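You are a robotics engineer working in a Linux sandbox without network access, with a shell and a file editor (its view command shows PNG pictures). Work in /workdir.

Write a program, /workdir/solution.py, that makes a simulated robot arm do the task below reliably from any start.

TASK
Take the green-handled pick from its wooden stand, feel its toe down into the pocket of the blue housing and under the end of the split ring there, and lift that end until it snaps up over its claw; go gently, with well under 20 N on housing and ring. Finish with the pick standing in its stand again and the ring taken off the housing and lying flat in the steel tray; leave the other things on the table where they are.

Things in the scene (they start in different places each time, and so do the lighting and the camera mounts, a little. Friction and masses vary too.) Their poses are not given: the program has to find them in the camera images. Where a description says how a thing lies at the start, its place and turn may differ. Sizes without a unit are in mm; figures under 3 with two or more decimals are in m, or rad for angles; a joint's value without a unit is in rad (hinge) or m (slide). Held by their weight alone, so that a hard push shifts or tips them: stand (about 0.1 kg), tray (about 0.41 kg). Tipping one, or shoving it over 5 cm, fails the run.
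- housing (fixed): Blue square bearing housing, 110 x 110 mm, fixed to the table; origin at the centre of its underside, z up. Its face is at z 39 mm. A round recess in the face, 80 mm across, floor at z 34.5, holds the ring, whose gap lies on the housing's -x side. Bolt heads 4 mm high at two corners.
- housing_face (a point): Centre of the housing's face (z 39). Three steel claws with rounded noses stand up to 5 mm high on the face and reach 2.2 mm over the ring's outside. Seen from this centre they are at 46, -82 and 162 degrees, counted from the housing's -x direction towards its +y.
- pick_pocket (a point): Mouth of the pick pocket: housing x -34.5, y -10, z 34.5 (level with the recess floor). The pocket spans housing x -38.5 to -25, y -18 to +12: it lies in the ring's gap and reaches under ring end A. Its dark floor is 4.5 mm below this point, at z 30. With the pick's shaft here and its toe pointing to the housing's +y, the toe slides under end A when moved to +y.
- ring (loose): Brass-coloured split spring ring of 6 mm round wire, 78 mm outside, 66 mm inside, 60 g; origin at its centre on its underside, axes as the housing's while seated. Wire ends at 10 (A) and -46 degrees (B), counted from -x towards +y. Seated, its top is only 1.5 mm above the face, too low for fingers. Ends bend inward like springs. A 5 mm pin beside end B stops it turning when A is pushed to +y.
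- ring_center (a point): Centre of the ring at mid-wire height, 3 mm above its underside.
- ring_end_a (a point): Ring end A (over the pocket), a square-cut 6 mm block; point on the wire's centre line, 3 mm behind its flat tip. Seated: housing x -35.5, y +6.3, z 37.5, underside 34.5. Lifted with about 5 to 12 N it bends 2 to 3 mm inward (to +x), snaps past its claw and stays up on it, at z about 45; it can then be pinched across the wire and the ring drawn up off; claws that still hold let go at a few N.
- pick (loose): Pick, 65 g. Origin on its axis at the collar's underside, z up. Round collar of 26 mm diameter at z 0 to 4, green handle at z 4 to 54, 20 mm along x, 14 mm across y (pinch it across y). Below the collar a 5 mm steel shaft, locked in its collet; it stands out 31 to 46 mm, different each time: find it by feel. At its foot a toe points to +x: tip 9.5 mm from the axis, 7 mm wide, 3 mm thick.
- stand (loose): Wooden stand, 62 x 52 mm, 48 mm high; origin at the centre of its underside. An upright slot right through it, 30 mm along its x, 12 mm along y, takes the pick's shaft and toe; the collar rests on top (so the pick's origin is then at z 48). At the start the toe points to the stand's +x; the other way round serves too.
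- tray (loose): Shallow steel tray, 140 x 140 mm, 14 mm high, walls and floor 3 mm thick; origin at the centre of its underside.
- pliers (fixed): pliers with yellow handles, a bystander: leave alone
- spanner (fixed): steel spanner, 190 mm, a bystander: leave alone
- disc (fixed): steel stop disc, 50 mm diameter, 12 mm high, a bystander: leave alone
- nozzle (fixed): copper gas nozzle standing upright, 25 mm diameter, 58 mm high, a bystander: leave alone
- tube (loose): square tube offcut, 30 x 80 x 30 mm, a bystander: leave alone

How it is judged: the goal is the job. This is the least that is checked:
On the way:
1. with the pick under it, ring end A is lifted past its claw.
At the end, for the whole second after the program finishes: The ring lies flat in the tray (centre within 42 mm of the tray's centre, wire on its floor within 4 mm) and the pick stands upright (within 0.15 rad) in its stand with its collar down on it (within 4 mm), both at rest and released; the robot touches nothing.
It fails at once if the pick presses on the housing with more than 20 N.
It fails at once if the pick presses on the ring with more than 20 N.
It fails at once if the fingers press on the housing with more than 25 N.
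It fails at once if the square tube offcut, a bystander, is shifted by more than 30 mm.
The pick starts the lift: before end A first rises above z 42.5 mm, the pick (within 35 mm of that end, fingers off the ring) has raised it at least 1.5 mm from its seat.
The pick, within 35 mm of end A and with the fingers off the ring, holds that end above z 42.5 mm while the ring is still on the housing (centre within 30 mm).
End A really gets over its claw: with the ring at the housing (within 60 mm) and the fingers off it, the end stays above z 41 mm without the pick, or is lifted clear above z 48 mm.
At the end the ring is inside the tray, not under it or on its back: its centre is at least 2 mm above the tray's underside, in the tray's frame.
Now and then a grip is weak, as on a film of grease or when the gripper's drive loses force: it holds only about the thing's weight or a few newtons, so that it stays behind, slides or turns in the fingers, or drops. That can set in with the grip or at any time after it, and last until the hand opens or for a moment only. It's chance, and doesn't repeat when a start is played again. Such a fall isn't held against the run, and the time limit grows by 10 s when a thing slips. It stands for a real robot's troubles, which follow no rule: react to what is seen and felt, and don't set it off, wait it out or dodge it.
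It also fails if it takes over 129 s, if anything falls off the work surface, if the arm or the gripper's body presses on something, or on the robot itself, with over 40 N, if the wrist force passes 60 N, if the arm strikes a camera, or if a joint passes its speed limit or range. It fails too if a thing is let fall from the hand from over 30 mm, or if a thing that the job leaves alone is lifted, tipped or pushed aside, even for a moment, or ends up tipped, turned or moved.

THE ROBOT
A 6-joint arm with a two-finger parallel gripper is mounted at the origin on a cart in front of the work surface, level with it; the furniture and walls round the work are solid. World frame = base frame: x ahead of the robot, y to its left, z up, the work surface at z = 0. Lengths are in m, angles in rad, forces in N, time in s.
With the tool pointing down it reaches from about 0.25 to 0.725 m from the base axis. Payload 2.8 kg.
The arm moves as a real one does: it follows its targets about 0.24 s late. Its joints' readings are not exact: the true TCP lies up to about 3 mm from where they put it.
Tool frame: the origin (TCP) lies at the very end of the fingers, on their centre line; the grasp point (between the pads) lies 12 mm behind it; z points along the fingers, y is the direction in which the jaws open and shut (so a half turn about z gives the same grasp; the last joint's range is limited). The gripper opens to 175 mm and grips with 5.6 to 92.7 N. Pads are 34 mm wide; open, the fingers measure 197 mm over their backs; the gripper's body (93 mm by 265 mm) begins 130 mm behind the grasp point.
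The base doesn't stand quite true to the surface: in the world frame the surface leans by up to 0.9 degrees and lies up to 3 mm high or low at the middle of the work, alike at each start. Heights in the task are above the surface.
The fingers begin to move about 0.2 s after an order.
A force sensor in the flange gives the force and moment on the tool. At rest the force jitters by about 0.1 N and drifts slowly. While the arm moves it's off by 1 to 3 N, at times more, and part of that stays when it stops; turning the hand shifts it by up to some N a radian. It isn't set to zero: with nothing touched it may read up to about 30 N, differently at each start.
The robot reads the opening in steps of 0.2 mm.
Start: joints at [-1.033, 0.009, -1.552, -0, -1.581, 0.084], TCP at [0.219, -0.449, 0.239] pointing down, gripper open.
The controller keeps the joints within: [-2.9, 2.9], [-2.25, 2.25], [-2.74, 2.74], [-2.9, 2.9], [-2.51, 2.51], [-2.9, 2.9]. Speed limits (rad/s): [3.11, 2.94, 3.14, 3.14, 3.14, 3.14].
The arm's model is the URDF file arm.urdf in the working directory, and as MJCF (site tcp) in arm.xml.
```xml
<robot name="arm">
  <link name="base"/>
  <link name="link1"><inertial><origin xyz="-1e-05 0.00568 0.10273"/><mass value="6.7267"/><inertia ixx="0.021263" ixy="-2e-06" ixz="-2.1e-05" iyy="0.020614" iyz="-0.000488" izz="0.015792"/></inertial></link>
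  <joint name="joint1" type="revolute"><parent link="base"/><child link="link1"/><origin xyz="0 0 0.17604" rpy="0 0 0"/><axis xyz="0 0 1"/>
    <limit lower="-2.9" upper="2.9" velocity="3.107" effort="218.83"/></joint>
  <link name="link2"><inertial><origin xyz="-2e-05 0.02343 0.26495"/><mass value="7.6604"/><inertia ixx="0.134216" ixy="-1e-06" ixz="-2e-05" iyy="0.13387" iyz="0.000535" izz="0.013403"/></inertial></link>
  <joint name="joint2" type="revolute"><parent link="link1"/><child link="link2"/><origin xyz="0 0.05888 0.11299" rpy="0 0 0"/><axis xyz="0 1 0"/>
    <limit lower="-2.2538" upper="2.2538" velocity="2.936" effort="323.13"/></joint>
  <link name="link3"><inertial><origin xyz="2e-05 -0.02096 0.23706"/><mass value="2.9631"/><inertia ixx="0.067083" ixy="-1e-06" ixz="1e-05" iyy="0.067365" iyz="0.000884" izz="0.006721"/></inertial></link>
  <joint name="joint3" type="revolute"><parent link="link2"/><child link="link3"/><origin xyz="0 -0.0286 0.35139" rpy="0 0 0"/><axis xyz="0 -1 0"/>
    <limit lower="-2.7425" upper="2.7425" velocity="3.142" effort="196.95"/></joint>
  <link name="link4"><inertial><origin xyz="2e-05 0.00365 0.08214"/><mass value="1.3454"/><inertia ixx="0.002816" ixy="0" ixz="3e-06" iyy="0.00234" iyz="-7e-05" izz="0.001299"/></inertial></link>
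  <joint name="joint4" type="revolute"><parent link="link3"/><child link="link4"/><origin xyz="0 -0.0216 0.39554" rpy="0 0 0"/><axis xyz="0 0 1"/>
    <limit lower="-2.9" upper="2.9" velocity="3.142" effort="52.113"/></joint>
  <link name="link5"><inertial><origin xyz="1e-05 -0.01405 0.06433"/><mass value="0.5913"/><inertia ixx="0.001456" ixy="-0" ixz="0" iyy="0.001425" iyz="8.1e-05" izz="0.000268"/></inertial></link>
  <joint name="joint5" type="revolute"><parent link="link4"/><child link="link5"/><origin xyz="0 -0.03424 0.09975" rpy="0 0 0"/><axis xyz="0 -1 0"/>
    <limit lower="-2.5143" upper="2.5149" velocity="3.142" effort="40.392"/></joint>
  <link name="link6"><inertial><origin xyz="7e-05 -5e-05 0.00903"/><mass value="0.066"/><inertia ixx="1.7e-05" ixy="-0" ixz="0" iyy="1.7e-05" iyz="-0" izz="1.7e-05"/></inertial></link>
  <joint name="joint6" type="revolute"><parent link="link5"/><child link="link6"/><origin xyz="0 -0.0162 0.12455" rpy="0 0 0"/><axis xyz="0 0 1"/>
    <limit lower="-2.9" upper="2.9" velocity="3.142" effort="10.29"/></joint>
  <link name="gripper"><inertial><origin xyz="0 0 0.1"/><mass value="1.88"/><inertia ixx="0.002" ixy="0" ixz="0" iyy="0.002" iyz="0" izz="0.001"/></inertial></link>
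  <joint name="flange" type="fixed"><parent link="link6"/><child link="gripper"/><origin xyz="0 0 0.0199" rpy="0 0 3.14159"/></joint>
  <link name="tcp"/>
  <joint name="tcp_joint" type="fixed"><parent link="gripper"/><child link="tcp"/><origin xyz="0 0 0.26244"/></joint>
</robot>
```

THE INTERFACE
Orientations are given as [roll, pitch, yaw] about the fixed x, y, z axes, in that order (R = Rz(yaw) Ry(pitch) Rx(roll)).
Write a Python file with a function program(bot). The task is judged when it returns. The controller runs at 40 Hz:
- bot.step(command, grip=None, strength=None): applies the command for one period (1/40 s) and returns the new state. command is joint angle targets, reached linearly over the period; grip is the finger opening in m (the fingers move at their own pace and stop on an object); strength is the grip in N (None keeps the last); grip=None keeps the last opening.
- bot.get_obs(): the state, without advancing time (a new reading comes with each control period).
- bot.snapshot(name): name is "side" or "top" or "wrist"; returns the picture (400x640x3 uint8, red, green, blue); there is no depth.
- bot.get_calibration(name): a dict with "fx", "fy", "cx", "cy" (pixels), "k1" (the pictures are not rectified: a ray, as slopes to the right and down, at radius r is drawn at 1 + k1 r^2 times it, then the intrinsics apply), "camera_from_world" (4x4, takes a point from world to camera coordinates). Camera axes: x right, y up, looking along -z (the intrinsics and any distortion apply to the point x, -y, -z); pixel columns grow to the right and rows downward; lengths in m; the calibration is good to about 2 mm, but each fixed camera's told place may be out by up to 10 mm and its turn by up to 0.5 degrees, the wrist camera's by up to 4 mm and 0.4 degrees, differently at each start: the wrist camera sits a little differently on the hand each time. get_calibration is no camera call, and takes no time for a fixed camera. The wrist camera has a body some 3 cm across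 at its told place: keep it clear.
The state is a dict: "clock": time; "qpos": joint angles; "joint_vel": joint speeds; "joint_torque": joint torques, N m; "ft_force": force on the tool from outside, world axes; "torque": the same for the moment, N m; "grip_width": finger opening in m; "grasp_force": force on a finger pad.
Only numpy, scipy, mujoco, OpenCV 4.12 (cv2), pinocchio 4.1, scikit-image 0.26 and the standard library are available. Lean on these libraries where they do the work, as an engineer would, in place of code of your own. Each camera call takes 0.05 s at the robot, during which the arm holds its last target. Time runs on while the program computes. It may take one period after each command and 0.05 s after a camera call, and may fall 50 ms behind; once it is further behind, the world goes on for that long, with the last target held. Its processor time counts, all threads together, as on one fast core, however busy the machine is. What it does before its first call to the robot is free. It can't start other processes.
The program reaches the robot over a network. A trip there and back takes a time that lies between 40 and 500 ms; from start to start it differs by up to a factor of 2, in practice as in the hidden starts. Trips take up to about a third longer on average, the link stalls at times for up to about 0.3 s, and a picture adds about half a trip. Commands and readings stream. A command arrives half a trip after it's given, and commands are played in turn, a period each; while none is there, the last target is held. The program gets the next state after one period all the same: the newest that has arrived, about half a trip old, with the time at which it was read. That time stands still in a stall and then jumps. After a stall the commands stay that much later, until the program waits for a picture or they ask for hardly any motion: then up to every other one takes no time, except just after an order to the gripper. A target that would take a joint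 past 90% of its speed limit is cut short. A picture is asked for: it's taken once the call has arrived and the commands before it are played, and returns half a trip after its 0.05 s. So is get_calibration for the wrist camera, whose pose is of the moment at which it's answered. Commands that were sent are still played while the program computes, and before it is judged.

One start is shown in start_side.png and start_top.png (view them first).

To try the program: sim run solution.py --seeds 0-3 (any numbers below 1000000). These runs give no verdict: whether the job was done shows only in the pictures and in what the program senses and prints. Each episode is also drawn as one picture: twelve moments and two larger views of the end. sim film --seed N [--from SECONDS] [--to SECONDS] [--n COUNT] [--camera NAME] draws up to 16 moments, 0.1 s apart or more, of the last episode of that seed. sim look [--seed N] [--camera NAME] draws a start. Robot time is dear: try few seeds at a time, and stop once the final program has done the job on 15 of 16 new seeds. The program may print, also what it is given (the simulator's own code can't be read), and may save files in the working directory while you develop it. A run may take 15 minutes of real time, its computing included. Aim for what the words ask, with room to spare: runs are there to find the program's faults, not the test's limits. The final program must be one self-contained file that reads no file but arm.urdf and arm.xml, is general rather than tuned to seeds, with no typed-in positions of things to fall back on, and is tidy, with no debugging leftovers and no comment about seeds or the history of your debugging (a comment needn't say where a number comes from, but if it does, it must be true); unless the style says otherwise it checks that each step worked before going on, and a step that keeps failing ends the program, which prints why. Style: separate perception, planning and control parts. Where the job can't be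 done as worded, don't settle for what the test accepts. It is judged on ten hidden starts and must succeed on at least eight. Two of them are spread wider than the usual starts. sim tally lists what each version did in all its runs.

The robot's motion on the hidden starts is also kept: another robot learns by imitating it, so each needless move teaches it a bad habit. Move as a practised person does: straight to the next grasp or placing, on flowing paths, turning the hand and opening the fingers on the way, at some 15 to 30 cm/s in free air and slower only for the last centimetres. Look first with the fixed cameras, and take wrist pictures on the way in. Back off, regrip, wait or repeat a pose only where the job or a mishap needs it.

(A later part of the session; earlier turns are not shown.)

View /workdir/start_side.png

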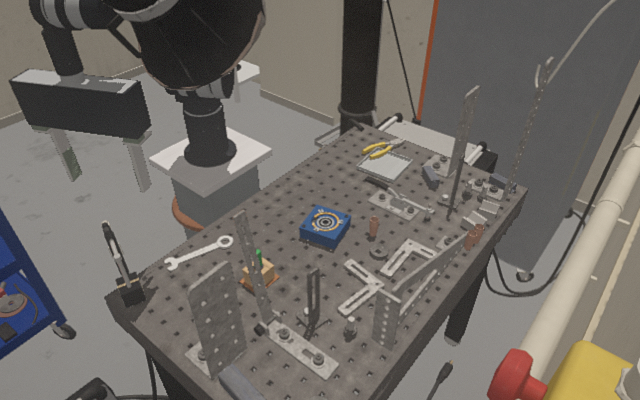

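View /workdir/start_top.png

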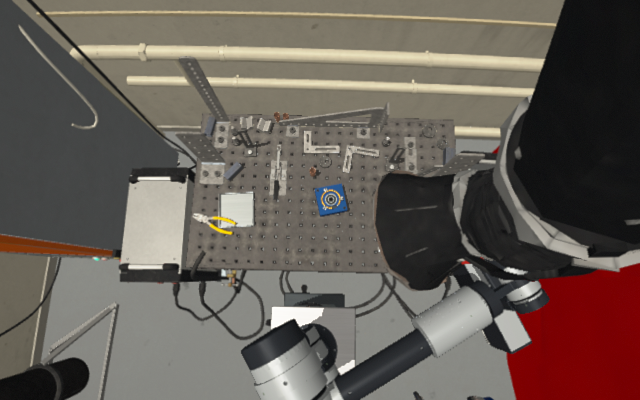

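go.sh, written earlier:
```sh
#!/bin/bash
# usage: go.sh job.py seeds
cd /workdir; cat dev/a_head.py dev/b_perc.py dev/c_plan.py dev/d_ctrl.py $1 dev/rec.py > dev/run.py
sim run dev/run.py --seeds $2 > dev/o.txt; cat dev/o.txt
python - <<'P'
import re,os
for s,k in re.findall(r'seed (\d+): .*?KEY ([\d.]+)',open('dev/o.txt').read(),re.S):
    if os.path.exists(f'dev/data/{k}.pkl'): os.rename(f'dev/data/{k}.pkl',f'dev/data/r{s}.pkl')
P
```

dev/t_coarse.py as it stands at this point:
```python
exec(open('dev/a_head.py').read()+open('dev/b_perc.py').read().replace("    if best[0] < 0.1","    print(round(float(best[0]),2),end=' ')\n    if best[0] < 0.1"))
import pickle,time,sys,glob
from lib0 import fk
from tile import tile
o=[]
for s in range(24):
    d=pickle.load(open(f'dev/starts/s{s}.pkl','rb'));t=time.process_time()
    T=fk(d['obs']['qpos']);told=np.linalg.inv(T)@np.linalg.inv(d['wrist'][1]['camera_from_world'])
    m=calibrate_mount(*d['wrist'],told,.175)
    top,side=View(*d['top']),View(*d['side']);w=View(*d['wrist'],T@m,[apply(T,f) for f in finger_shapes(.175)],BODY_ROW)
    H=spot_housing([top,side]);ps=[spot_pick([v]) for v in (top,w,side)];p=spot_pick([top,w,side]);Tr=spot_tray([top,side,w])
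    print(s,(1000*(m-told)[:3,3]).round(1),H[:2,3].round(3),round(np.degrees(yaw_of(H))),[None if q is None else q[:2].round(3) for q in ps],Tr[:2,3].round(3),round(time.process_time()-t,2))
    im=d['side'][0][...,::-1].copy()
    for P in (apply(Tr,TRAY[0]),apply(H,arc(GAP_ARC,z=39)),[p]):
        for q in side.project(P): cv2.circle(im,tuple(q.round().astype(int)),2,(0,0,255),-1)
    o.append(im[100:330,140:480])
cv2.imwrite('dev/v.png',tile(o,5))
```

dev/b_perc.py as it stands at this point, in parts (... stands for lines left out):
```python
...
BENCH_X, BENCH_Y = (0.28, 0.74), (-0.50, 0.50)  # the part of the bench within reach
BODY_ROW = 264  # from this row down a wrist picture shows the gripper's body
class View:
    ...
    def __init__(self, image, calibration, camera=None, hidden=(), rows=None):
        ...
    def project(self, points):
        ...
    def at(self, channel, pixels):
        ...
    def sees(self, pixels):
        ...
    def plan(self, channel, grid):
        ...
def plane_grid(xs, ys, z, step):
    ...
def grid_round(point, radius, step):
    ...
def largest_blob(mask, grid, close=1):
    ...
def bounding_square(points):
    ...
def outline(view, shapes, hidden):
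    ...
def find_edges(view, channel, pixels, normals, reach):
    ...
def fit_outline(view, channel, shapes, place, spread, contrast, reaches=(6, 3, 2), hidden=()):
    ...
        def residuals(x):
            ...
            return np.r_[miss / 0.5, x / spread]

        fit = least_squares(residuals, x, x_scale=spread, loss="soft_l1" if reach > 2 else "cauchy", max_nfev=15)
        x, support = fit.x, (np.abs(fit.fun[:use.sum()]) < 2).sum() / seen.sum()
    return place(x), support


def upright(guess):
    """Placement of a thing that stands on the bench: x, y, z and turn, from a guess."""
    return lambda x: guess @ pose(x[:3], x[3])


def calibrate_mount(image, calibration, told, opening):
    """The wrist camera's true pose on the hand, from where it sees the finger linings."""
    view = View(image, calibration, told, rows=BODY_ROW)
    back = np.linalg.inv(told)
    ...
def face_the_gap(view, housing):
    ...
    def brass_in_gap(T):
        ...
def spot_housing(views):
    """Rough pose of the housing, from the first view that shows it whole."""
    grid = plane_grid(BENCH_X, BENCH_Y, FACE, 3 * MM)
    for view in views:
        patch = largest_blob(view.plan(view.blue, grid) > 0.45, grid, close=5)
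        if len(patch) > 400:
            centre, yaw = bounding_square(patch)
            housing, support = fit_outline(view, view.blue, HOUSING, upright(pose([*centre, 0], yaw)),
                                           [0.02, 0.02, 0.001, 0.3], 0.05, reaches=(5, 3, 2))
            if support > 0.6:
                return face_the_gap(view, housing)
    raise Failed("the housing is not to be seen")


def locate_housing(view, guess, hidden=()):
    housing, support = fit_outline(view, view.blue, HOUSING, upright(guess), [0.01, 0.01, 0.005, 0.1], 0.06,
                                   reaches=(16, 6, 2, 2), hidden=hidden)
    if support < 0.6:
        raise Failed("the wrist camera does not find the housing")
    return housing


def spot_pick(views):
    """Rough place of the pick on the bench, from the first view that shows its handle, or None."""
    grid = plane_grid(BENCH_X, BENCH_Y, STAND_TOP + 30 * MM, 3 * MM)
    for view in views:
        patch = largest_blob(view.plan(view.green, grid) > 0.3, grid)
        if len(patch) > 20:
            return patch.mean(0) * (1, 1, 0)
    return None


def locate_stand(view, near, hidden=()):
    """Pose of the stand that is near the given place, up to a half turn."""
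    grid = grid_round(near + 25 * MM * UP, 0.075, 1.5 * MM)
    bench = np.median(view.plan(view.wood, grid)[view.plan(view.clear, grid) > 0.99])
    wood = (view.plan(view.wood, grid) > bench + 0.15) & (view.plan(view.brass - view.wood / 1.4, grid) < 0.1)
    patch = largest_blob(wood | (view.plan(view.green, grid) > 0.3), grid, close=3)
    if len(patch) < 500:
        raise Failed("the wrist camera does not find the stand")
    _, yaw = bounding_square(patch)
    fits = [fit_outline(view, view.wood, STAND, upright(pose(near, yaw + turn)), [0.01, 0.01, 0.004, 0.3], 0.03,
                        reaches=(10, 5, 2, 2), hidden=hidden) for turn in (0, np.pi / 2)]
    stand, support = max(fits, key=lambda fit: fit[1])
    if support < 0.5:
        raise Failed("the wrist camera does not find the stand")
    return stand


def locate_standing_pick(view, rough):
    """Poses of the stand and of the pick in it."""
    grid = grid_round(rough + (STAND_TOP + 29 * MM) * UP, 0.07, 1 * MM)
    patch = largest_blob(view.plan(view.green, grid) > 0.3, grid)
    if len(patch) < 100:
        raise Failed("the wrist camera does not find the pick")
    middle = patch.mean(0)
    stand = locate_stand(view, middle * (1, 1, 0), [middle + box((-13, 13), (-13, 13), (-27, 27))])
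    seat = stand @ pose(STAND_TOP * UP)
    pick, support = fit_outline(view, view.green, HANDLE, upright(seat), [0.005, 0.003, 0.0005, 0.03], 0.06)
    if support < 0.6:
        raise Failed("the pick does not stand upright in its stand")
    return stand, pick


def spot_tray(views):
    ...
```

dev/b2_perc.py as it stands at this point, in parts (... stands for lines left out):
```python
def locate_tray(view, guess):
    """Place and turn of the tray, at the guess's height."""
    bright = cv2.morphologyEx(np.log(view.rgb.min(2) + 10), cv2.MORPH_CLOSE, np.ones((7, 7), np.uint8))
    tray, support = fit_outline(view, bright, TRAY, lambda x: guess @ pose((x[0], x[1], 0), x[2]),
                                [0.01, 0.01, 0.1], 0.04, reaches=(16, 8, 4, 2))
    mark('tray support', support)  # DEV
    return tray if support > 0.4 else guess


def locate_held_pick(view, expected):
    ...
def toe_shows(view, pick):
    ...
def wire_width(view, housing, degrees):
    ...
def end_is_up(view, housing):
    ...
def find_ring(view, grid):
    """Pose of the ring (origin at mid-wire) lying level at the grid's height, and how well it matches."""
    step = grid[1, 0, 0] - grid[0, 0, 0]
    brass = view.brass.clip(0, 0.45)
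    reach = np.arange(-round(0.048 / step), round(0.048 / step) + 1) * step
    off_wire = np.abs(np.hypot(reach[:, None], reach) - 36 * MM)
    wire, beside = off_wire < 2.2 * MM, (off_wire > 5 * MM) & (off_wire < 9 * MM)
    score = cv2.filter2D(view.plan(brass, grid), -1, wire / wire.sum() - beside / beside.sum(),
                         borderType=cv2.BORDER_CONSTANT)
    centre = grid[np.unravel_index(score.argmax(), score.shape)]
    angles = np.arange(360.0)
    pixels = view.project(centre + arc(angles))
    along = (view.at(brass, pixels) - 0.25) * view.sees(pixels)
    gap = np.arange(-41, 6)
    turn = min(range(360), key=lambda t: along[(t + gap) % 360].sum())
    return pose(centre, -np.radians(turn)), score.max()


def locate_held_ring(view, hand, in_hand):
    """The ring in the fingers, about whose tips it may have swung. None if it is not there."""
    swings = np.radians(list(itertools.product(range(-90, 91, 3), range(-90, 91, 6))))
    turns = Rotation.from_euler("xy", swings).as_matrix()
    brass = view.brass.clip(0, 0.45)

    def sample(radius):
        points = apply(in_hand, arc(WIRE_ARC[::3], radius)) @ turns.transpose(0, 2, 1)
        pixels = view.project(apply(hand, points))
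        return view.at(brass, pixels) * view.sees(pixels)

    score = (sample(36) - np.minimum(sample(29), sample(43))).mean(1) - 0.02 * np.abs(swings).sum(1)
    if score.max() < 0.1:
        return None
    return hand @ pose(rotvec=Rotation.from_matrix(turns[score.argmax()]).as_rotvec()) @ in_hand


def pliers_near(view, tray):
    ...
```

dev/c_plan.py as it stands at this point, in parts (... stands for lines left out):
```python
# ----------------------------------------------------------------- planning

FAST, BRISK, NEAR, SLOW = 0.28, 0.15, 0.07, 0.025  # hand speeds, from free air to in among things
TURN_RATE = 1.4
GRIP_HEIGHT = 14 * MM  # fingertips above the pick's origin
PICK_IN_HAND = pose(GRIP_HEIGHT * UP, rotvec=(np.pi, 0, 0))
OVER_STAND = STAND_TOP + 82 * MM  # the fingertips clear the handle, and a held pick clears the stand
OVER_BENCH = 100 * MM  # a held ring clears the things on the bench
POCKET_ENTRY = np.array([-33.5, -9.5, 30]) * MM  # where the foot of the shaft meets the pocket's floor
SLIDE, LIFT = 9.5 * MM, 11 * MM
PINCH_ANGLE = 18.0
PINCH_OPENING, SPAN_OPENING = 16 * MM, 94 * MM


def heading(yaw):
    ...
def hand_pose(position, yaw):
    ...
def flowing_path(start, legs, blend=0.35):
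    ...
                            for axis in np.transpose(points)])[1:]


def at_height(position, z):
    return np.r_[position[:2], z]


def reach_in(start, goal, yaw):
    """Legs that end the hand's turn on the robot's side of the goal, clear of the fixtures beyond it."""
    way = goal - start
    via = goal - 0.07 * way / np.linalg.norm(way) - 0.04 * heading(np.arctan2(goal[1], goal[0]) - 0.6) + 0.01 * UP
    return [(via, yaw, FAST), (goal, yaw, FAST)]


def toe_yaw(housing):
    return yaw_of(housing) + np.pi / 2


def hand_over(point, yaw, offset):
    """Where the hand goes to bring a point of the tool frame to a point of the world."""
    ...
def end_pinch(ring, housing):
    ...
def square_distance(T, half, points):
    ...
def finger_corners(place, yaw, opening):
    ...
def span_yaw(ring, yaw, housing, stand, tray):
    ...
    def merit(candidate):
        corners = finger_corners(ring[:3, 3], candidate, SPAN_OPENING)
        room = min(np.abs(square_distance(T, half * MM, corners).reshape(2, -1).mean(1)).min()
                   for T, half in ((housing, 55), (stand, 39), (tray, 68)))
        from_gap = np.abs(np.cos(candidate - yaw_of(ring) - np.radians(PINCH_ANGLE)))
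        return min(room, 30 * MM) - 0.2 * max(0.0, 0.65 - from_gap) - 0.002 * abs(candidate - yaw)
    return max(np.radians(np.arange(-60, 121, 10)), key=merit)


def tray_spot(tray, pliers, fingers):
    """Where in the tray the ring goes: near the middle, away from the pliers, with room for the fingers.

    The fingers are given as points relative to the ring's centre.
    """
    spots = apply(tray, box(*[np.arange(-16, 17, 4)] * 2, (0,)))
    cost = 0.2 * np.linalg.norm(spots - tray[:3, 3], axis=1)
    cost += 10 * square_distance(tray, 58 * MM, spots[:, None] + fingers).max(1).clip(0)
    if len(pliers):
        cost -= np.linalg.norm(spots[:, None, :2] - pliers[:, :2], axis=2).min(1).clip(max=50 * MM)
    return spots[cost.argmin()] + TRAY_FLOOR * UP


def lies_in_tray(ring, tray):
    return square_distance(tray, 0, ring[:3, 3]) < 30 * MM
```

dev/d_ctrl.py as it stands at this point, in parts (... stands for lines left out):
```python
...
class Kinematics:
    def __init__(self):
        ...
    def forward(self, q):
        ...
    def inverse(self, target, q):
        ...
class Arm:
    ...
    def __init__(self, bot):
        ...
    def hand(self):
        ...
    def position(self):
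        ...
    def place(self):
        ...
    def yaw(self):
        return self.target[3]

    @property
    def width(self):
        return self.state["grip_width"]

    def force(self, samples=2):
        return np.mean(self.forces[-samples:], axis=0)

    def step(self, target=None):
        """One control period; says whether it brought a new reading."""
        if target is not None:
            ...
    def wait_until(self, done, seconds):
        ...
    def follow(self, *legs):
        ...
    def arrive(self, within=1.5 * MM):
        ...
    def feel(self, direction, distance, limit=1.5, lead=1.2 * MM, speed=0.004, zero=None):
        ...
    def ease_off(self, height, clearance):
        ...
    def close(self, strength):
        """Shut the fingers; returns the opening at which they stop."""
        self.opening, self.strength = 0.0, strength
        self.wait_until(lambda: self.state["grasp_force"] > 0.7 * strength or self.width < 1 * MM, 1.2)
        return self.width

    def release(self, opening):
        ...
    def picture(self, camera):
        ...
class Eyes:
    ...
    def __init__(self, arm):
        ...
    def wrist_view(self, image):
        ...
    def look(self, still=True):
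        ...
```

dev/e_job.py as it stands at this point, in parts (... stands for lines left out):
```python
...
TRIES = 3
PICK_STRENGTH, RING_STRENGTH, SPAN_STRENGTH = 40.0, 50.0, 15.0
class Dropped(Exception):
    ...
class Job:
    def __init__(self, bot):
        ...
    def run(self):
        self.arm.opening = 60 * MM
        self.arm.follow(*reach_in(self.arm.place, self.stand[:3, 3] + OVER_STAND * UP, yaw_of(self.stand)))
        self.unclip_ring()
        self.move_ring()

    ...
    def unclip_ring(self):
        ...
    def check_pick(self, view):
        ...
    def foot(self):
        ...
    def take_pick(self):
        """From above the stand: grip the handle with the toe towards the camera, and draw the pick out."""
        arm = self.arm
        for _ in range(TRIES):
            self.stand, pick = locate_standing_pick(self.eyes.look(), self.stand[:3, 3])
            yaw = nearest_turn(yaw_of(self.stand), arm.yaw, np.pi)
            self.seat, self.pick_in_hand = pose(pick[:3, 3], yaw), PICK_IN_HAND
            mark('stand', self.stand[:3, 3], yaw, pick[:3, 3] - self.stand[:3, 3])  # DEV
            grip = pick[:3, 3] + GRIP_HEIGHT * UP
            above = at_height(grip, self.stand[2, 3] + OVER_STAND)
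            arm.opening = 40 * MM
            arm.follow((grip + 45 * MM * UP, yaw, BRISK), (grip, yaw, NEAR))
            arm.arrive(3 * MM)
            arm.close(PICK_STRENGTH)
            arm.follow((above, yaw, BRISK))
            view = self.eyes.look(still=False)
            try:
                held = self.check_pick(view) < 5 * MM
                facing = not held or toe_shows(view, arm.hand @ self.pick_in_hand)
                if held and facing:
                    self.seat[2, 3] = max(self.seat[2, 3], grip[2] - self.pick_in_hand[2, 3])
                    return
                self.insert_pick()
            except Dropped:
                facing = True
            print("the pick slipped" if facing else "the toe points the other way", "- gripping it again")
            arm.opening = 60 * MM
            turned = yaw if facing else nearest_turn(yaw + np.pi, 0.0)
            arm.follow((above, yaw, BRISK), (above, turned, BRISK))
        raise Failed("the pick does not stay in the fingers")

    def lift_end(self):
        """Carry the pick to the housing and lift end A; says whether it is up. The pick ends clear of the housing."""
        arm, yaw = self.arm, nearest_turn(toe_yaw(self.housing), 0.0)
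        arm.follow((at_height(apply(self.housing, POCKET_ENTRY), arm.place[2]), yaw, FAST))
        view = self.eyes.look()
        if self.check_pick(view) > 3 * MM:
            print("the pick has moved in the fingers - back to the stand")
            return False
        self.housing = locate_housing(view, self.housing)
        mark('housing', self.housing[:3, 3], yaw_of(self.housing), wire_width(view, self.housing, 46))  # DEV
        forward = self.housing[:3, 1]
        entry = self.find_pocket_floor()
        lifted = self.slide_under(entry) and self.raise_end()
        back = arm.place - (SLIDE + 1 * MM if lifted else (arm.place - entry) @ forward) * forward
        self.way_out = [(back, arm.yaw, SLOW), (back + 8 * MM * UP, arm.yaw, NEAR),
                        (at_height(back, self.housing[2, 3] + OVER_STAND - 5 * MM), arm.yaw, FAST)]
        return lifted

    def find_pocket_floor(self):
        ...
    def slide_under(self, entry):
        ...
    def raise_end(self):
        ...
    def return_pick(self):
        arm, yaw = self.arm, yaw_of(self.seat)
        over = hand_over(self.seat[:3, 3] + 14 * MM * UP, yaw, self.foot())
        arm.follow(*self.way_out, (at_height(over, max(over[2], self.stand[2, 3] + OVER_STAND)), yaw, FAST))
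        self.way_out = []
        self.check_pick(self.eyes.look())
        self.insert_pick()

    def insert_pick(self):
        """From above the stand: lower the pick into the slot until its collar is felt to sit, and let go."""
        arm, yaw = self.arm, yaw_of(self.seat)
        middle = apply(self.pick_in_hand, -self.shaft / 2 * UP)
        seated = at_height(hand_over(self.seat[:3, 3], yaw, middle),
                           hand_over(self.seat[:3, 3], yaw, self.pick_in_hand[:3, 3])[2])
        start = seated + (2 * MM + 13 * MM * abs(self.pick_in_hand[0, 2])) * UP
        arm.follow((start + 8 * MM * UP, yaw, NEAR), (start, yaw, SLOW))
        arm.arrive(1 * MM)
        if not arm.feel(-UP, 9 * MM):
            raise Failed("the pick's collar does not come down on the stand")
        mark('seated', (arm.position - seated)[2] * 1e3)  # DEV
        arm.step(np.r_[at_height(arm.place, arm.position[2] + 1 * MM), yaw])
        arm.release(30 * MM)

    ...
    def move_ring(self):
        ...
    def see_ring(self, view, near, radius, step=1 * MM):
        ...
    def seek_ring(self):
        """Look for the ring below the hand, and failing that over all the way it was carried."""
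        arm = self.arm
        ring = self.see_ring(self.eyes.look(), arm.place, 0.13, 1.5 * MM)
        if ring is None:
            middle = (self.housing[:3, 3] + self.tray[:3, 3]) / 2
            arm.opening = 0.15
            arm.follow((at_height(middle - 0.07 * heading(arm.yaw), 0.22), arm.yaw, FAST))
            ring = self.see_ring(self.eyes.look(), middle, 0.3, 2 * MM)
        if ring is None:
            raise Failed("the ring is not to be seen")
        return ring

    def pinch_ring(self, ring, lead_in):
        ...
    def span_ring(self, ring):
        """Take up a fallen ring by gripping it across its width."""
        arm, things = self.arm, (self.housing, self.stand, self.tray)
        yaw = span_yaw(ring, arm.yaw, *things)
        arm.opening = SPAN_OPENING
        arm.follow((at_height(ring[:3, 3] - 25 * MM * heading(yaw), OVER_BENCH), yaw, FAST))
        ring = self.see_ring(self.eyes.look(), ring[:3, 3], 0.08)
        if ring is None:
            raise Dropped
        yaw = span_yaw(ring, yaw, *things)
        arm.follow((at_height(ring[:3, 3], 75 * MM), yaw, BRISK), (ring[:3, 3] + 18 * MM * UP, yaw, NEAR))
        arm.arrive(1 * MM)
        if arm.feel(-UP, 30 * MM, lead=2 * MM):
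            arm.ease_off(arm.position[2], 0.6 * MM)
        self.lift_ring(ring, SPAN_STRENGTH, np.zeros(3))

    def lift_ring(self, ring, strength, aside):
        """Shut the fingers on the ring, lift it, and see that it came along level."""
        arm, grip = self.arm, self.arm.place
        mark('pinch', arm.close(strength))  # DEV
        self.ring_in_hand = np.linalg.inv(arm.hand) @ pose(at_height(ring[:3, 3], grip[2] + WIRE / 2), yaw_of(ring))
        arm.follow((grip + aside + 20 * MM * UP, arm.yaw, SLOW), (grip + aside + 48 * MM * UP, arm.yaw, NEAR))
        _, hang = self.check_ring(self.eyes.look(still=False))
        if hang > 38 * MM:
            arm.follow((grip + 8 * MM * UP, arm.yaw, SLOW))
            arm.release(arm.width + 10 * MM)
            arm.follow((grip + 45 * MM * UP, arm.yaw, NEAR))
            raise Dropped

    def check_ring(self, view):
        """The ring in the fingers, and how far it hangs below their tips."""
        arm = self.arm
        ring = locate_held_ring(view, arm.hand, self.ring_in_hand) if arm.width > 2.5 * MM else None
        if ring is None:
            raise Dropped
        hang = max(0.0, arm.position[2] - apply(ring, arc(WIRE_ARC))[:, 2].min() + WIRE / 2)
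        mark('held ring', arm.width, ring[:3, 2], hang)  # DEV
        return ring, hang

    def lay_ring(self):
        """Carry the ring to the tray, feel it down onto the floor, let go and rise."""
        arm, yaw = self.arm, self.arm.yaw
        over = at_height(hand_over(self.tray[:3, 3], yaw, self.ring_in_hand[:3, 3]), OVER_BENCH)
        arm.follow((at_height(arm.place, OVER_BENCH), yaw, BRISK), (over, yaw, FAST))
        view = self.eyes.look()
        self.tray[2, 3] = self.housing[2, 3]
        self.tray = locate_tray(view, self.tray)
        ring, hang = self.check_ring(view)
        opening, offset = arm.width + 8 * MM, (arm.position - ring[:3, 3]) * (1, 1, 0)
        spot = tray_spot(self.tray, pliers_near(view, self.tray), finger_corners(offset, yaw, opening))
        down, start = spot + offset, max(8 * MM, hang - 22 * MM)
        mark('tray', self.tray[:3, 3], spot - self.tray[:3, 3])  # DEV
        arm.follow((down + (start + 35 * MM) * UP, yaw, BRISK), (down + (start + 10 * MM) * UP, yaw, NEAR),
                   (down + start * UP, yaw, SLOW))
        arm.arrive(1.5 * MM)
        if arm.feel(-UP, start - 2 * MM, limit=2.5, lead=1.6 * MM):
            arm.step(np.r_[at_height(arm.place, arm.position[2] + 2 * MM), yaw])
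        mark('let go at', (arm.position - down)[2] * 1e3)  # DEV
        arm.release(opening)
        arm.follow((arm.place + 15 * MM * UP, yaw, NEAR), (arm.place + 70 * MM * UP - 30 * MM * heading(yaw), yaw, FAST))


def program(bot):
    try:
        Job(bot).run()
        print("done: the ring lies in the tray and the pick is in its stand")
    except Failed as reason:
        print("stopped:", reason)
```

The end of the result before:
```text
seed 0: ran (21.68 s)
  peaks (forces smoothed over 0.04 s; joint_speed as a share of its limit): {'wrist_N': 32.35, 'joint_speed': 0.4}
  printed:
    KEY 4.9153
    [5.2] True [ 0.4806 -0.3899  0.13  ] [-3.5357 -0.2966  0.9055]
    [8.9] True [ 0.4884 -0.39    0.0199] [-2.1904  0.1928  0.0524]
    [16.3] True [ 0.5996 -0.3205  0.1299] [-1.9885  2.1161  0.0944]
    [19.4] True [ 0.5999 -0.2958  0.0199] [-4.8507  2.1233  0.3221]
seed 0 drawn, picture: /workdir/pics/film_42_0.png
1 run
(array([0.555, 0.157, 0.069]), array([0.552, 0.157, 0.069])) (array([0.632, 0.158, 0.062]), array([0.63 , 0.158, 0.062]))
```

```bash
cd /workdir; python - <<'E'
def sub(s,a,b):
    assert s.count(a)==1,(s.count(a),a);return s.replace(a,b)
s=open('dev/b_perc.py').read()
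s=sub(s,'''def upright(guess):
    """Placement of a thing that stands on the bench: x, y, z and turn, from a guess."""
    return lambda x: guess @ pose(x[:3], x[3])
''','''def on_bench(guess):
    """Placement of a thing that stands at a known height: x, y and turn, from a guess."""
    return lambda x: guess @ pose((x[0], x[1], 0), x[2])
''')
s=sub(s,'''upright(pose([*centre, 0], yaw)),
                                           [0.02, 0.02, 0.001, 0.3]''','''on_bench(pose([*centre, 0], yaw)),
                                           [0.02, 0.02, 0.3]''')
s=sub(s,'''def locate_housing(view, guess, hidden=()):
    housing, support = fit_outline(view, view.blue, HOUSING, upright(guess), [0.01, 0.01, 0.005, 0.1], 0.06,
                                   reaches=(16, 6, 2, 2), hidden=hidden)
    if support < 0.6:''','''def locate_housing(view, guess):
    """Pose of the housing from close by; its apparent size gives the height."""
    housing, support = fit_outline(view, view.blue, HOUSING, lambda x: guess @ pose(x[:3], x[3]),
                                   [0.01, 0.01, 0.005, 0.1], 0.06, reaches=(20, 6, 2, 2))
    if support < 0.6 or abs(housing[2, 3]) > 10 * MM:''')
s=sub(s,"upright(pose(near, yaw + turn)), [0.01, 0.01, 0.004, 0.3]","on_bench(pose(near, yaw + turn)), [0.01, 0.01, 0.3]")
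s=sub(s,"upright(seat), [0.005, 0.003, 0.0005, 0.03]","on_bench(seat), [0.005, 0.003, 0.03]")
s=sub(s,'''    return None


def locate_stand''','''    raise Failed("the pick is not to be seen")


def locate_stand''').replace("shows its handle, or None.","shows its handle.")
open('dev/b_perc.py','w').write(s)
s=open('dev/b2_perc.py').read()
s=sub(s,'''lambda x: guess @ pose((x[0], x[1], 0), x[2]),
                                [0.01''','''on_bench(guess),
                                [0.01''')
s=sub(s,'''    brass = view.brass.clip(0, 0.45)

    def sample''','''    brass = cv2.GaussianBlur(cv2.dilate(view.brass.clip(0, 0.45), np.ones((3, 3))), (0, 0), 1)

    def sample''').replace("sample(29), sample(43))).mean(1) - 0.02","sample(27), sample(45))).mean(1) - 0.04")
open('dev/b2_perc.py','w').write(s)

s=open('dev/c_plan.py').read()
i=s.index('def reach_in');j=s.index('def toe_yaw')
s=s[:i]+'''def fixture_room(hands):
    """Room that the gripper's body and the wrist camera leave to the tall fixtures, for rows of (x, y, z, yaw)."""
    hands = np.asarray(hands)[..., None, :]
    dx, dy = FIXTURES[:, 0] - hands[..., 0], FIXTURES[:, 1] - hands[..., 1]
    c, s = np.cos(hands[..., 3]), np.sin(hands[..., 3])
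    x, y, z = c * dx + s * dy, s * dx - c * dy, FIXTURES[:, 2] - hands[..., 2]
    body = np.max([np.abs(x) - 47 * MM, np.abs(y) - 133 * MM, 142 * MM - z], axis=0)
    camera = np.max([np.abs(x - 67 * MM) - 18 * MM, np.abs(y) - 22 * MM, 225 * MM - z], axis=0)
    return np.minimum(body, camera).min(-1)


def route(start, goal, yaw, height):
    """Fast legs from start (x, y, z, yaw) to the goal, at this height, bent only where a fixture is in the way."""
    end = np.r_[goal, yaw]
    wanted = min(ROOM, *fixture_room([start, end]))

    def waypoints(option):
        dx, dy, turned = option
        vias = start + np.outer((0.25, 0.75), end - start) + (dx, dy, 0, 0)
        vias[:, 2], vias[:, 3] = height, start[3] + np.array(turned) * (yaw - start[3])
        return np.vstack([start, vias, end])

    def cost(option):
        points = waypoints(option)
        room = fixture_room(np.linspace(points[:-1], points[1:], 10)).min()
        return np.hypot(*option[:2]) + 0.1 * abs(option[2][1] - 0.75) + 30 * max(0.0, wanted - room)

    options = list(itertools.product((0, -0.03, -0.06), (0, 0.03, 0.06, -0.03), ((0.25, 0.75), (0.4, 1), (0.6, 1))))
    best = options[0] if cost(options[0]) < 1e-3 else min(options, key=cost)
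    return [(point[:3], point[3], FAST) for point in waypoints(best)[1:]]


def roomy_yaw(place, yaw):
    """The hand's yaw nearest the given one that keeps clear of the fixtures."""
    return min(yaw + np.radians(np.arange(-40, 41, 5)),
               key=lambda y: 0.01 * abs(y - yaw) + max(0.0, ROOM - fixture_room(np.r_[place, y])))


'''+s[j:]
i=s.index('def tray_spot');j=s.index('def lies_in_tray')
s=s[:i]+'''def plan_laying(tray, ring_in_hand, opening, yaw, turns, pliers=()):
    """Hand place and yaw that lay the ring on the tray's floor.

    Near the middle and with little turning, but away from the pliers, and with
    room for the opened fingers in the tray and for the gripper's body above it.
    """
    spots = apply(tray, box(*[np.arange(-16, 17, 4)] * 2, (TRAY_FLOOR / MM,)))
    spot_cost = 0.2 * np.linalg.norm((spots - tray[:3, 3])[:, :2], axis=1)
    if len(pliers):
        spot_cost -= np.linalg.norm(spots[:, None, :2] - pliers[:, :2], axis=2).min(1).clip(max=50 * MM)
    options = []
    for turn in np.radians(turns):
        hands = hand_over(spots, yaw + turn, ring_in_hand[:3, 3] * (1, 1, 0))
        fingers = hands[:, None] + finger_corners((0, 0, 0), yaw + turn, opening)
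        room = fixture_room(np.c_[hands, np.full(len(hands), yaw + turn)])
        cost = (spot_cost + 0.01 * abs(turn) + 4 * (ROOM - room).clip(0)
                + 10 * square_distance(tray, 61 * MM, fingers).max(1).clip(0))
        options.append((cost.min(), hands[cost.argmin()], yaw + turn))
    return min(options, key=lambda option: option[0])[1:]


'''+s[j:]
s=sub(s,'''        return min(room, 30 * MM) -''','''        room = min(room, fixture_room(np.r_[ring[:3, 3], candidate]))
        return min(room, 30 * MM) -''')
s=sub(s,"OVER_BENCH = 100 * MM  # a held ring clears the things on the bench\n","CARRY_PICK, CARRY_RING = 146 * MM, 110 * MM  # what is held clears the low things on the bench\n")
s=sub(s,"94 * MM\n",'''94 * MM
ROOM = 25 * MM
# The bench's own tall furniture, the same at every start: outline points with their heights.
FIXTURES = np.vstack([np.linspace(a, b, 8) for a, b in (
    ((612, -365, 380), (612, -440, 380)), ((612, -365, 380), (700, -365, 380)),  # leaning bracket
    ((650, -460, 310), (650, -560, 310)), ((700, 400, 310), (700, 510, 310)),  # angle plates
    ((720, -290, 185), (720, -360, 185)),  # hold-down clamp
)]) * MM
''')
open('dev/c_plan.py','w').write(s)

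s=open('dev/d_ctrl.py').read()
s=sub(s,'''    def force(self''','''    @property
    def grips_firmly(self):
        return self.state["grasp_force"] > 0.6 * self.strength

    def force(self''').replace('self.state["grasp_force"] > 0.7 * strength or','self.grips_firmly or')
open('dev/d_ctrl.py','w').write(s)

s=open('dev/e_job.py').read()
s=sub(s,'''        self.arm.follow(*reach_in(self.arm.place, self.stand[:3, 3] + OVER_STAND * UP, yaw_of(self.stand)))
''','''        over = self.stand[:3, 3] + OVER_STAND * UP
        self.arm.follow(*route(self.arm.target, over, roomy_yaw(over, yaw_of(self.stand)), CARRY_PICK))
''')
s=sub(s,"held = self.check_pick(view) < 5 * MM","held = self.check_pick(view) < 6 * MM and arm.grips_firmly")
s=sub(s,'''                    self.seat[2, 3] = max(self.seat[2, 3], grip[2] - self.pick_in_hand[2, 3])
''','')
i=s.index('    def lift_end');j=s.index('    def insert_pick')
s=s[:i]+'''    def pick_is_askew(self):
        return abs(self.pick_in_hand[0, 2]) > 0.07 or self.pick_in_hand[2, 3] > GRIP_HEIGHT + 16 * MM

    def lift_end(self):
        """Carry the pick to the housing and lift end A; says whether it is up. Plans the way out of the pocket."""
        arm, yaw = self.arm, nearest_turn(toe_yaw(self.housing), 0.0)
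        self.way_out = []
        arm.follow(*route(arm.target, at_height(apply(self.housing, POCKET_ENTRY), OVER_STAND), yaw, CARRY_PICK))
        view = self.eyes.look()
        self.check_pick(view)
        if self.pick_is_askew():
            print("the pick has moved in the fingers - back to the stand")
            return False
        self.housing = locate_housing(view, self.housing)
        mark('housing', self.housing[:3, 3], yaw_of(self.housing), wire_width(view, self.housing, 46))  # DEV
        entry = self.find_pocket_floor()
        lifted = self.slide_under(entry) and self.raise_end()
        back = at_height(entry - 1 * MM * self.housing[:3, 1], arm.place[2])
        self.way_out = [(back, arm.yaw, SLOW), (back + 8 * MM * UP, arm.yaw, NEAR),
                        (at_height(back, OVER_STAND - 10 * MM), arm.yaw, BRISK)]
        return lifted

    def find_pocket_floor(self):
        """Feel the toe down into the pocket, which gives the shaft's length; returns the hand's place there."""
        arm, yaw, margin = self.arm, nearest_turn(toe_yaw(self.housing), 0.0), 6 * MM
        floor, self.shaft = apply(self.housing, POCKET_ENTRY), SHAFT_MAX
        start = hand_over(floor, yaw, self.foot()) + margin * UP
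        arm.follow((start + 15 * MM * UP, yaw, BRISK), (start + 3 * MM * UP, yaw, NEAR), (start, yaw, SLOW))
        arm.arrive(1 * MM)
        touched = arm.feel(-UP, SHAFT_MAX - SHAFT_MIN + margin + 3 * MM, holding=True)
        self.unloaded = np.median(arm.forces[-24:-8], axis=0)
        if not (touched and arm.grips_firmly):
            print("the pick slides in the fingers - gripping it again where it stands")
            self.regrip_pick()
        touch = arm.position[2]
        self.shaft = touch - floor[2] - self.pick_in_hand[2, 3]
        mark('floor; shaft', self.shaft * 1e3)  # DEV
        arm.ease_off(touch, 0.7 * MM)
        return arm.place

    def regrip_pick(self):
        """With the toe on the pocket's floor: loosen the fingers for a moment and shut them again."""
        arm = self.arm
        arm.step(np.r_[at_height(arm.place, arm.position[2]), arm.yaw])
        arm.release(arm.width + 2.5 * MM)
        arm.close(PICK_STRENGTH)
        self.check_pick(self.eyes.look(still=False))

    def slide_under(self, entry):
        """Slide the toe under end A; says whether it got far enough."""
        arm, forward = self.arm, self.housing[:3, 1]
        if self.pick_is_askew():
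            return False
        arm.feel(forward, SLIDE, limit=4.0, lead=1.6 * MM, zero=self.unloaded)
        mark('slid', (arm.position - entry) @ forward * 1e3, (arm.position - entry)[2] * 1e3)  # DEV
        return (arm.position - entry) @ forward > SLIDE - 2.5 * MM

    def raise_end(self):
        """Lift the toe until end A is over its claw; says whether it is."""
        arm, low = self.arm, self.arm.place
        for attempt in range(TRIES):
            if attempt:
                print("the lift did not hold - setting the toe down and gripping again")
                arm.feel(-UP, arm.place[2] - low[2] + 1.2 * MM)
                self.regrip_pick()
            jammed = arm.feel(UP, LIFT, limit=14.5, lead=1.7 * MM, zero=self.unloaded)
            if jammed:
                arm.follow((at_height(arm.place, arm.position[2] - 3 * MM), arm.yaw, SLOW))
            view = self.eyes.look(still=False)
            mark('lifted', jammed, wire_width(view, self.housing, 46))  # DEV
            self.check_pick(view)
            lifted = end_is_up(view, self.housing)
            if arm.grips_firmly and (lifted or jammed or self.pick_is_askew()):
                break
        return lifted

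    def return_pick(self):
        arm, yaw = self.arm, yaw_of(self.seat)
        over = hand_over(self.seat[:3, 3] + 12 * MM * UP, yaw, self.foot())
        start = np.r_[self.way_out[-1][0], arm.yaw] if self.way_out else arm.target
        arm.follow(*self.way_out, *route(start, at_height(over, max(over[2], OVER_STAND - 10 * MM)), yaw,
                                         CARRY_PICK + max(0.0, self.pick_in_hand[2, 3] - GRIP_HEIGHT)))
        self.check_pick(self.eyes.look())
        self.insert_pick()

'''+s[j:]
s=sub(s,"start = seated + (2 * MM + 13","start = seated + (4 * MM + 13").replace("arm.feel(-UP, 9 * MM):\n            raise Failed(\"the pick's collar does not come down on the stand\")","arm.feel(-UP, 10 * MM):\n            print(\"the collar was not felt: the pick slides in the fingers\")")
s=s.replace(", holding=True)",")")
s=sub(s,'''        over = at_height(hand_over(self.tray[:3, 3], yaw, self.ring_in_hand[:3, 3]), OVER_BENCH)
        arm.follow((at_height(arm.place, OVER_BENCH), yaw, BRISK), (over, yaw, FAST))
        view = self.eyes.look()
        self.tray[2, 3] = self.housing[2, 3]
        self.tray = locate_tray(view, self.tray)
        ring, hang = self.check_ring(view)
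        opening, offset = arm.width + 8 * MM, (arm.position - ring[:3, 3]) * (1, 1, 0)
        spot = tray_spot(self.tray, pliers_near(view, self.tray), finger_corners(offset, yaw, opening))
        down, start = spot + offset, max(8 * MM, hang - 22 * MM)
        mark('tray', self.tray[:3, 3], spot - self.tray[:3, 3])  # DEV
''','''        self.tray[2, 3] = self.housing[2, 3]
        down, yaw = plan_laying(self.tray, self.ring_in_hand, opening, arm.yaw, np.arange(-110, 41, 5))
        arm.follow(*route(arm.target, at_height(down, CARRY_RING - 20 * MM), yaw, CARRY_RING))
        view = self.eyes.look()
        self.tray = locate_tray(view, self.tray)
        start = max(8 * MM, self.check_ring(view) - 22 * MM)
        down, yaw = plan_laying(self.tray, self.ring_in_hand, opening, yaw, (-5, 0, 5), pliers_near(view, self.tray))
        mark('tray', self.tray[:3, 3], down, yaw, fixture_room(np.r_[down, yaw]))  # DEV
''')
s=sub(s,'''        arm, yaw = self.arm, self.arm.yaw
        self.tray''','''        arm, opening = self.arm, self.arm.width + 8 * MM
        self.tray''')
s=sub(s,'''        _, hang = self.check_ring(self.eyes.look(still=False))
        if hang > 38 * MM:''','''        if self.check_ring(self.eyes.look(still=False)) > 38 * MM:''')
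s=sub(s,"The ring in the fingers, and how far it hangs below their tips.","How far the ring hangs below the fingertips.").replace("        return ring, hang\n","        return hang\n")
s=sub(s,"(arm.place + 70 * MM * UP - 30 * MM * heading(yaw), yaw, FAST))","(arm.place + 85 * MM * UP, yaw, FAST))")
s=sub(s,"arm.follow((at_height(ring[:3, 3] - 25 * MM * heading(yaw), OVER_BENCH), yaw, FAST))","arm.follow(*route(arm.target, at_height(ring[:3, 3], CARRY_RING), yaw, CARRY_PICK))")
s=sub(s,"arm.follow((at_height(middle - 0.07 * heading(arm.yaw), 0.22), arm.yaw, FAST))","arm.follow(*route(arm.target, at_height(middle - 0.05 * heading(0), 0.16), 0.0, CARRY_PICK))")
s=sub(s,'''        print("stopped:", reason)
''','''        print("stopped:", reason)
    except Dropped:
        print("stopped: the pick fell out of the fingers")
''')
open('dev/e_job.py','w').write(s)
E
dev/go.sh dev/e_job.py 17,18,22,13
```

```text
seed 17: ran (52.66 s, 0.47 s of it while the program computed)
  peaks (forces smoothed over 0.04 s; joint_speed as a share of its limit): {'wrist_N': 9.25, 'joint_speed': 0.25}
  printed:
    KEY 11.9981
    [5.6] stand [0.4406 0.2021 0.    ] 1.6447498401533187 [0.0001 0.0002 0.048 ]
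    [9.1] held [-0.0931  0.     11.6477] 0.1
    [11.6] held [ 0.0736  0.     11.2305] -0.1
    [11.6] housing [ 0.4699 -0.0684  0.0005] -0.11356461581896282 0.0032500000000000003
    [18.5] floor; shaft 39.300415313296
    [22.8] slid 9.066942525168175 -0.0028834482845019327
    [27.2] lifted False 0.0055
    [27.2] held [-0.0852  0.     11.7108] 0.1
    [30.4] held [-0.0741  0.     11.6731] 0.1
    [33.3] seated 2.4187570199273587
    [36.7] ring [-0.3094  2.2441 43.    ] 3.5 0.33640447 0.0055
    [39.8] pinch 0.004805
    [42.0] held ring 0.004805 [0.1349 0.0597 0.9891] 0.009867801001669143
    [44.5] tray support 0.9476439790575916
    [44.5] held ring 0.004805 [ 0.1261 -0.0762  0.9891] 0.009855489577666559
    [44.5] tray [ 0.5185 -0.3453 -0.0001] [ 0.5025 -0.3121  0.0029] 0.24434609527920603 0.028325127197540795
    [48.7] let go at 2.4766478146202835
    [51.1] see False [ 0.521  -0.3446  0.0059] 0.30918065
    [51.1] see True [ 0.521  -0.3401  0.0429] 0.11231356
    done: the ring lies in the tray and the pick is in its stand
seed 18: ran (58.6 s, 0.61 s of it while the program computed)
  peaks (forces smoothed over 0.04 s; joint_speed as a share of its limit): {'wrist_N': 9.19, 'joint_speed': 0.36}
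  printed:
    KEY 5.1485
    [6.1] stand [ 0.6108 -0.2907  0.    ] 1.4686409993676925 [0.     0.0007 0.048 ]
    [9.5] held [-0.1546  0.     12.5196] 0.2
    [12.2] held [-0.1402  0.     12.6372] 0.2
    [12.2] housing [ 0.6101 -0.0027  0.0006] -0.28896075831311646 0.0032500000000000003
    [22.1] floor; shaft 33.62119624823565
    [26.7] slid 9.035982934002444 0.018442924046721543
    [31.6] lifted False 0.0055
    [31.6] held [-0.2103  0.     12.5832] 0.3
    [35.1] held [-0.1506  0.     12.5189] 0.2
    [38.4] seated 1.5956556086989955
    [42.0] ring [-0.7391  1.9503 43.    ] 2.5 0.3280897 0.00575
    [45.5] pinch 0.004805
    [47.6] held ring 0.004805 [-0.0112 -0.1163  0.9932] 0.005311541035519935
    [50.3] tray support 0.8248587570621468
    [50.4] held ring 0.004805 [-0.0112 -0.1173  0.993 ] 0.00536283307559608
    [50.4] tray [0.4386 0.2244 0.0005] [0.4041 0.2371 0.0035] 1.0122909661567112 0.20994584890863682
    [54.5] let go at 2.4340252807279024
    [57.0] see False [0.4391 0.2256 0.0065] 0.29581368
    [57.0] see True [0.4376 0.2286 0.0435] 0.10186813
    done: the ring lies in the tray and the pick is in its stand
seed 22: ran (55.23 s, 0.62 s of it while the program computed)
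  peaks (forces smoothed over 0.04 s; joint_speed as a share of its limit): {'wrist_N': 8.98, 'joint_speed': 0.36}
  printed:
    KEY 3.9052
    [6.0] stand [0.4509 0.1499 0.    ] 1.226936049241539 [-0.0003 -0.0019  0.048 ]
    [9.7] held [-0.076  -0.     11.2507] 0.1
    [12.4] held [ 0.0377 -0.     17.4802] -0.1
    [12.4] housing [ 0.5022 -0.1328 -0.0002] 0.112661007476552 0.0032500000000000003
    [19.3] floor; shaft 40.490230547369535
    [23.8] slid 9.013021867810185 -0.0017223619490358555
    [28.5] lifted False 0.00525
    [28.5] held [-0.1038  0.     17.5833] 0.2
    [31.9] held [-0.1154 -0.     17.4177] 0.2
    [35.0] seated 1.9856570449742623
    [38.8] ring [-1.149   2.3931 43.    ] 3.5 0.32746455 0.00525
    [42.0] pinch 0.004805
    [44.0] held ring 0.004805 [-0.2284  0.5965  0.7694] 0.01910024149739328
    [46.9] tray support 0.9285714285714286
    [46.9] held ring 0.004805 [-0.0911 -0.073   0.9932] 0.005317393462527642
    [46.9] tray [ 0.5419 -0.3662 -0.0004] [ 0.5257 -0.3279  0.0026] 0.12217304763960292 0.024994541471176968
    [51.0] let go at 2.440799234457952
    [53.6] see False [ 0.5397 -0.3619  0.0056] 0.3155777
    [53.6] see True [ 0.5442 -0.3514  0.0426] 0.105952404
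    done: the ring lies in the tray and the pick is in its stand
seed 13: ran (60.16 s, 0.64 s of it while the program computed)
  peaks (forces smoothed over 0.04 s; joint_speed as a share of its limit): {'wrist_N': 9.78, 'joint_speed': 0.36}
  printed:
    KEY 2.5387
    [6.0] stand [ 0.5998 -0.2029  0.    ] 1.4608906435535718 [-0.0004  0.0016  0.048 ]
    [9.9] held [-0.107  0.    11.536] 0.2
    [12.6] held [-0.1285  0.     11.1928] 0.2
    [12.6] housing [0.6086 0.0349 0.0014] -0.05915075260531602 0.003
    [20.9] floor; shaft 40.107496565383784
    [26.4] slid 9.050409686802102 -0.015535997151330805
    [31.9] lifted False 0.00525
    [31.9] held [-0.2074 -0.     11.3441] 0.3
    [35.2] held [-0.0866  0.     11.6015] 0.1
    [38.4] seated 2.427371886799749
    [42.2] ring [-1.2724  2.0175 43.    ] 2.4 0.31293538 0.005
    [45.9] pinch 0.004805
    [48.1] held ring 0.004805 [ 0.1483 -0.0509  0.9876] 0.011319920860409362
    [51.1] tray support 0.8707865168539326
    [51.2] held ring 0.004805 [ 0.148  -0.0509  0.9877] 0.011294830108254949
    [51.2] tray [0.4136 0.3058 0.0018] [0.3772 0.3104 0.0048] 1.239183768915974 0.1430751567698747
    [55.7] let go at 2.4994101925470673
    [58.5] see False [0.4122 0.3079 0.0078] 0.3018299
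    [58.5] see True [0.4107 0.3094 0.0448] 0.10139606
    done: the ring lies in the tray and the pick is in its stand
seed 13 drawn, picture: /workdir/pics/film_46_13.png
seed 17 drawn, picture: /workdir/pics/film_46_17.png
seed 18 drawn, picture: /workdir/pics/film_46_18.png
seed 22 drawn, picture: /workdir/pics/film_46_22.png
4 run
```

```bash
cd /workdir; cat > dev/slips.py <<'E'
import pickle,sys,numpy as np
for s in sys.argv[1].split(','):
    log=pickle.load(open(f'dev/data/r{s}.pkl','rb'))[0];ev=[];t0=None
    for q,g,st,o in log:
        if g==0:
            if t0 is None and o['grasp_force']>1:t0=o['clock']
            if t0 and o['grasp_force']<.9*st: ev.append((round(o['clock'],2),round(o['clock']-t0,2),round(o['grasp_force'],1),round(o['grip_width']*1e3,1)))
        else:t0=None
    if len(ev)>1: print(s,len(ev),ev[:12],ev[-2:])
E
python dev/slips.py 1,2,22,20; dev/go.sh dev/e_job.py 4-12 | grep -E "seed.*(ran|stop)|peaks|held \[|shaft|slip|stopped|done|again|stand$|Error|slid"
```

```text
1 4 [(9.51, 1.41, 17.0, 14.0), (9.53, 1.43, 8.0, 14.0), (9.58, 1.48, 5.4, 14.0), (54.47, 0.0, 3.4, 6.4)] [(9.58, 1.48, 5.4, 14.0), (54.47, 0.0, 3.4, 6.4)]
2 26 [(7.76, 0.21, 17.0, 14.0), (7.8, 0.25, 4.2, 14.0), (7.83, 0.28, 2.7, 14.0), (7.85, 0.3, 2.4, 14.0), (7.88, 0.33, 2.3, 14.0), (7.9, 0.35, 2.2, 14.0), (7.92, 0.38, 2.2, 14.0), (7.95, 0.4, 2.2, 14.0), (7.97, 0.42, 2.2, 14.0), (8.01, 0.46, 2.2, 14.0), (8.03, 0.48, 2.2, 14.0), (8.06, 0.51, 2.2, 14.0)] [(8.38, 0.83, 2.2, 14.0), (8.83, 1.28, 0.0, 0.5)]
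22 5 [(10.08, 1.63, 17.0, 14.0), (10.14, 1.69, 6.9, 14.0), (10.17, 1.72, 6.5, 14.0), (10.19, 1.74, 6.4, 14.0), (41.96, 0.0, 4.3, 6.4)] [(10.19, 1.74, 6.4, 14.0), (41.96, 0.0, 4.3, 6.4)]
seed 4: ran (53.96 s, 0.56 s of it while the program computed)
  peaks (forces smoothed over 0.04 s; joint_speed as a share of its limit): {'wrist_N': 9.81, 'joint_speed': 0.27}
    [9.5] held [-0.0683  0.     11.128 ] 0.1
    [11.9] held [-0.145   0.     11.0276] 0.2
    [20.1] floor; shaft 36.05629604110491
    [24.7] slid 9.032917066911383 -0.0033178408878759003
    [29.1] held [-0.2181  0.     11.4957] 0.3
    [32.2] held [-0.1209 -0.     11.2334] 0.2
    done: the ring lies in the tray and the pick is in its stand
seed 5: ran (61.11 s, 0.63 s of it while the program computed)
  peaks (forces smoothed over 0.04 s; joint_speed as a share of its limit): {'wrist_N': 11.22, 'joint_speed': 0.26}
    [10.9] held [-0.368  -0.     12.9177] 0.6
    [13.7] held [-0.2353 -0.     12.8844] 0.4
    [21.8] floor; shaft 39.65941787594435
    [26.8] slid 9.015836820593156 0.0017804504679197475
    [32.4] held [-0.3347 -0.     13.1546] 0.6
    [35.8] held [-0.3239 -0.     12.8975] 0.5
    done: the ring lies in the tray and the pick is in its stand
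seed 6: ran (84.19 s, 0.42 s of it while the program computed)
  peaks (forces smoothed over 0.04 s; joint_speed as a share of its limit): {'wrist_N': 10.46, 'joint_speed': 0.4}
    [10.6] held [-0.6067  0.     11.76  ] 1.0
    the pick slipped - gripping it again
    [21.4] held [-0.3061  0.     13.8299] 0.5
    the pick slipped - gripping it again
    [33.2] held [-0.5216 -0.     13.5572] 0.9
    [36.1] held [-0.524 -0.    13.514] 0.9
    [42.4] floor; shaft 44.54724289275808
    [47.7] slid 9.017465395120663 0.005876558557132983
    [53.6] held [-0.4822 -0.     13.7041] 0.8
    [57.2] held [-0.5313 -0.     13.5377] 0.9
    done: the ring lies in the tray and the pick is in its stand
seed 7: ran (69.47 s, 0.53 s of it while the program computed)
  peaks (forces smoothed over 0.04 s; joint_speed as a share of its limit): {'wrist_N': 11.65, 'joint_speed': 0.23}
    [11.1] held [-0.1013  0.     13.3031] 0.2
    [14.0] held [-0.2504  0.     13.1662] 0.4
    [27.3] floor; shaft 31.801543689739358
    [32.6] slid 9.006566958909099 -0.002159586120348278
    [38.7] held [ 0.0623  0.     12.6835] -0.1
    [42.3] held [-0.0815  0.     13.2719] 0.1
    done: the ring lies in the tray and the pick is in its stand
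seed 8: ran (63.31 s, 0.51 s of it while the program computed)
  peaks (forces smoothed over 0.04 s; joint_speed as a share of its limit): {'wrist_N': 11.2, 'joint_speed': 0.39}
    [10.1] held [-0.4936  0.     13.6318] 0.8
    [13.0] held [-0.1257 -0.     12.2656] 0.2
    [23.9] floor; shaft 34.473998274549416
    [28.8] slid 9.02686423488769 0.005766325127928851
    [33.9] held [-0.2573 -0.     12.2999] 0.5
    [37.4] held [-0.4693 -0.     13.5808] 0.8
    done: the ring lies in the tray and the pick is in its stand
seed 9: ran (11.83 s, 0.33 s of it while the program computed)
  peaks (forces smoothed over 0.04 s; joint_speed as a share of its limit): {'wrist_N': 2.27, 'joint_speed': 0.37}
    the pick slipped - gripping it again
    stopped: the pick does not stand upright in its stand
seed 10: ran (60.22 s, 0.4 s of it while the program computed)
  peaks (forces smoothed over 0.04 s; joint_speed as a share of its limit): {'wrist_N': 10.14, 'joint_speed': 0.24}
    [10.7] held [-0.1365  0.     10.837 ] 0.2
    [13.8] held [-0.2352  0.     10.9447] 0.4
    [21.2] floor; shaft 41.49287154402208
    [26.5] slid 9.060195184036745 -0.006941491949394307
    [32.2] held [-0.3114  0.     11.4265] 0.5
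    [35.8] held [-0.1603  0.     10.7896] 0.2
    done: the ring lies in the tray and the pick is in its stand
seed 11: ran (71.32 s, 0.55 s of it while the program computed)
  peaks (forces smoothed over 0.04 s; joint_speed as a share of its limit): {'wrist_N': 10.14, 'joint_speed': 0.3}
    [12.0] held [-0.3112 -0.     11.7283] 0.5
    [14.8] held [-0.0853 -0.     11.918 ] 0.1
    [28.4] floor; shaft 32.073039118235656
    [34.3] slid 9.00923038103304 0.007669115457104025
    [40.3] held [-0.1145 -0.     11.868 ] 0.2
    [44.0] held [-0.0742  0.     12.0124] 0.1
    done: the ring lies in the tray and the pick is in its stand
seed 12: ran (53.37 s, 0.53 s of it while the program computed)
  peaks (forces smoothed over 0.04 s; joint_speed as a share of its limit): {'wrist_N': 9.34, 'joint_speed': 0.32}
    [10.1] held [-0.0607  0.     12.594 ] 0.1
    [12.4] held [-0.0913  0.     12.6813] 0.1
    [17.8] floor; shaft 43.35336316945948
    [22.4] slid 9.013684375627781 -0.2639761179630551
    [27.0] held [-0.1831 -0.     13.1681] 0.3
    [30.1] held [-0.0759 -0.     12.621 ] 0.1
    done: the ring lies in the tray and the pick is in its stand
```

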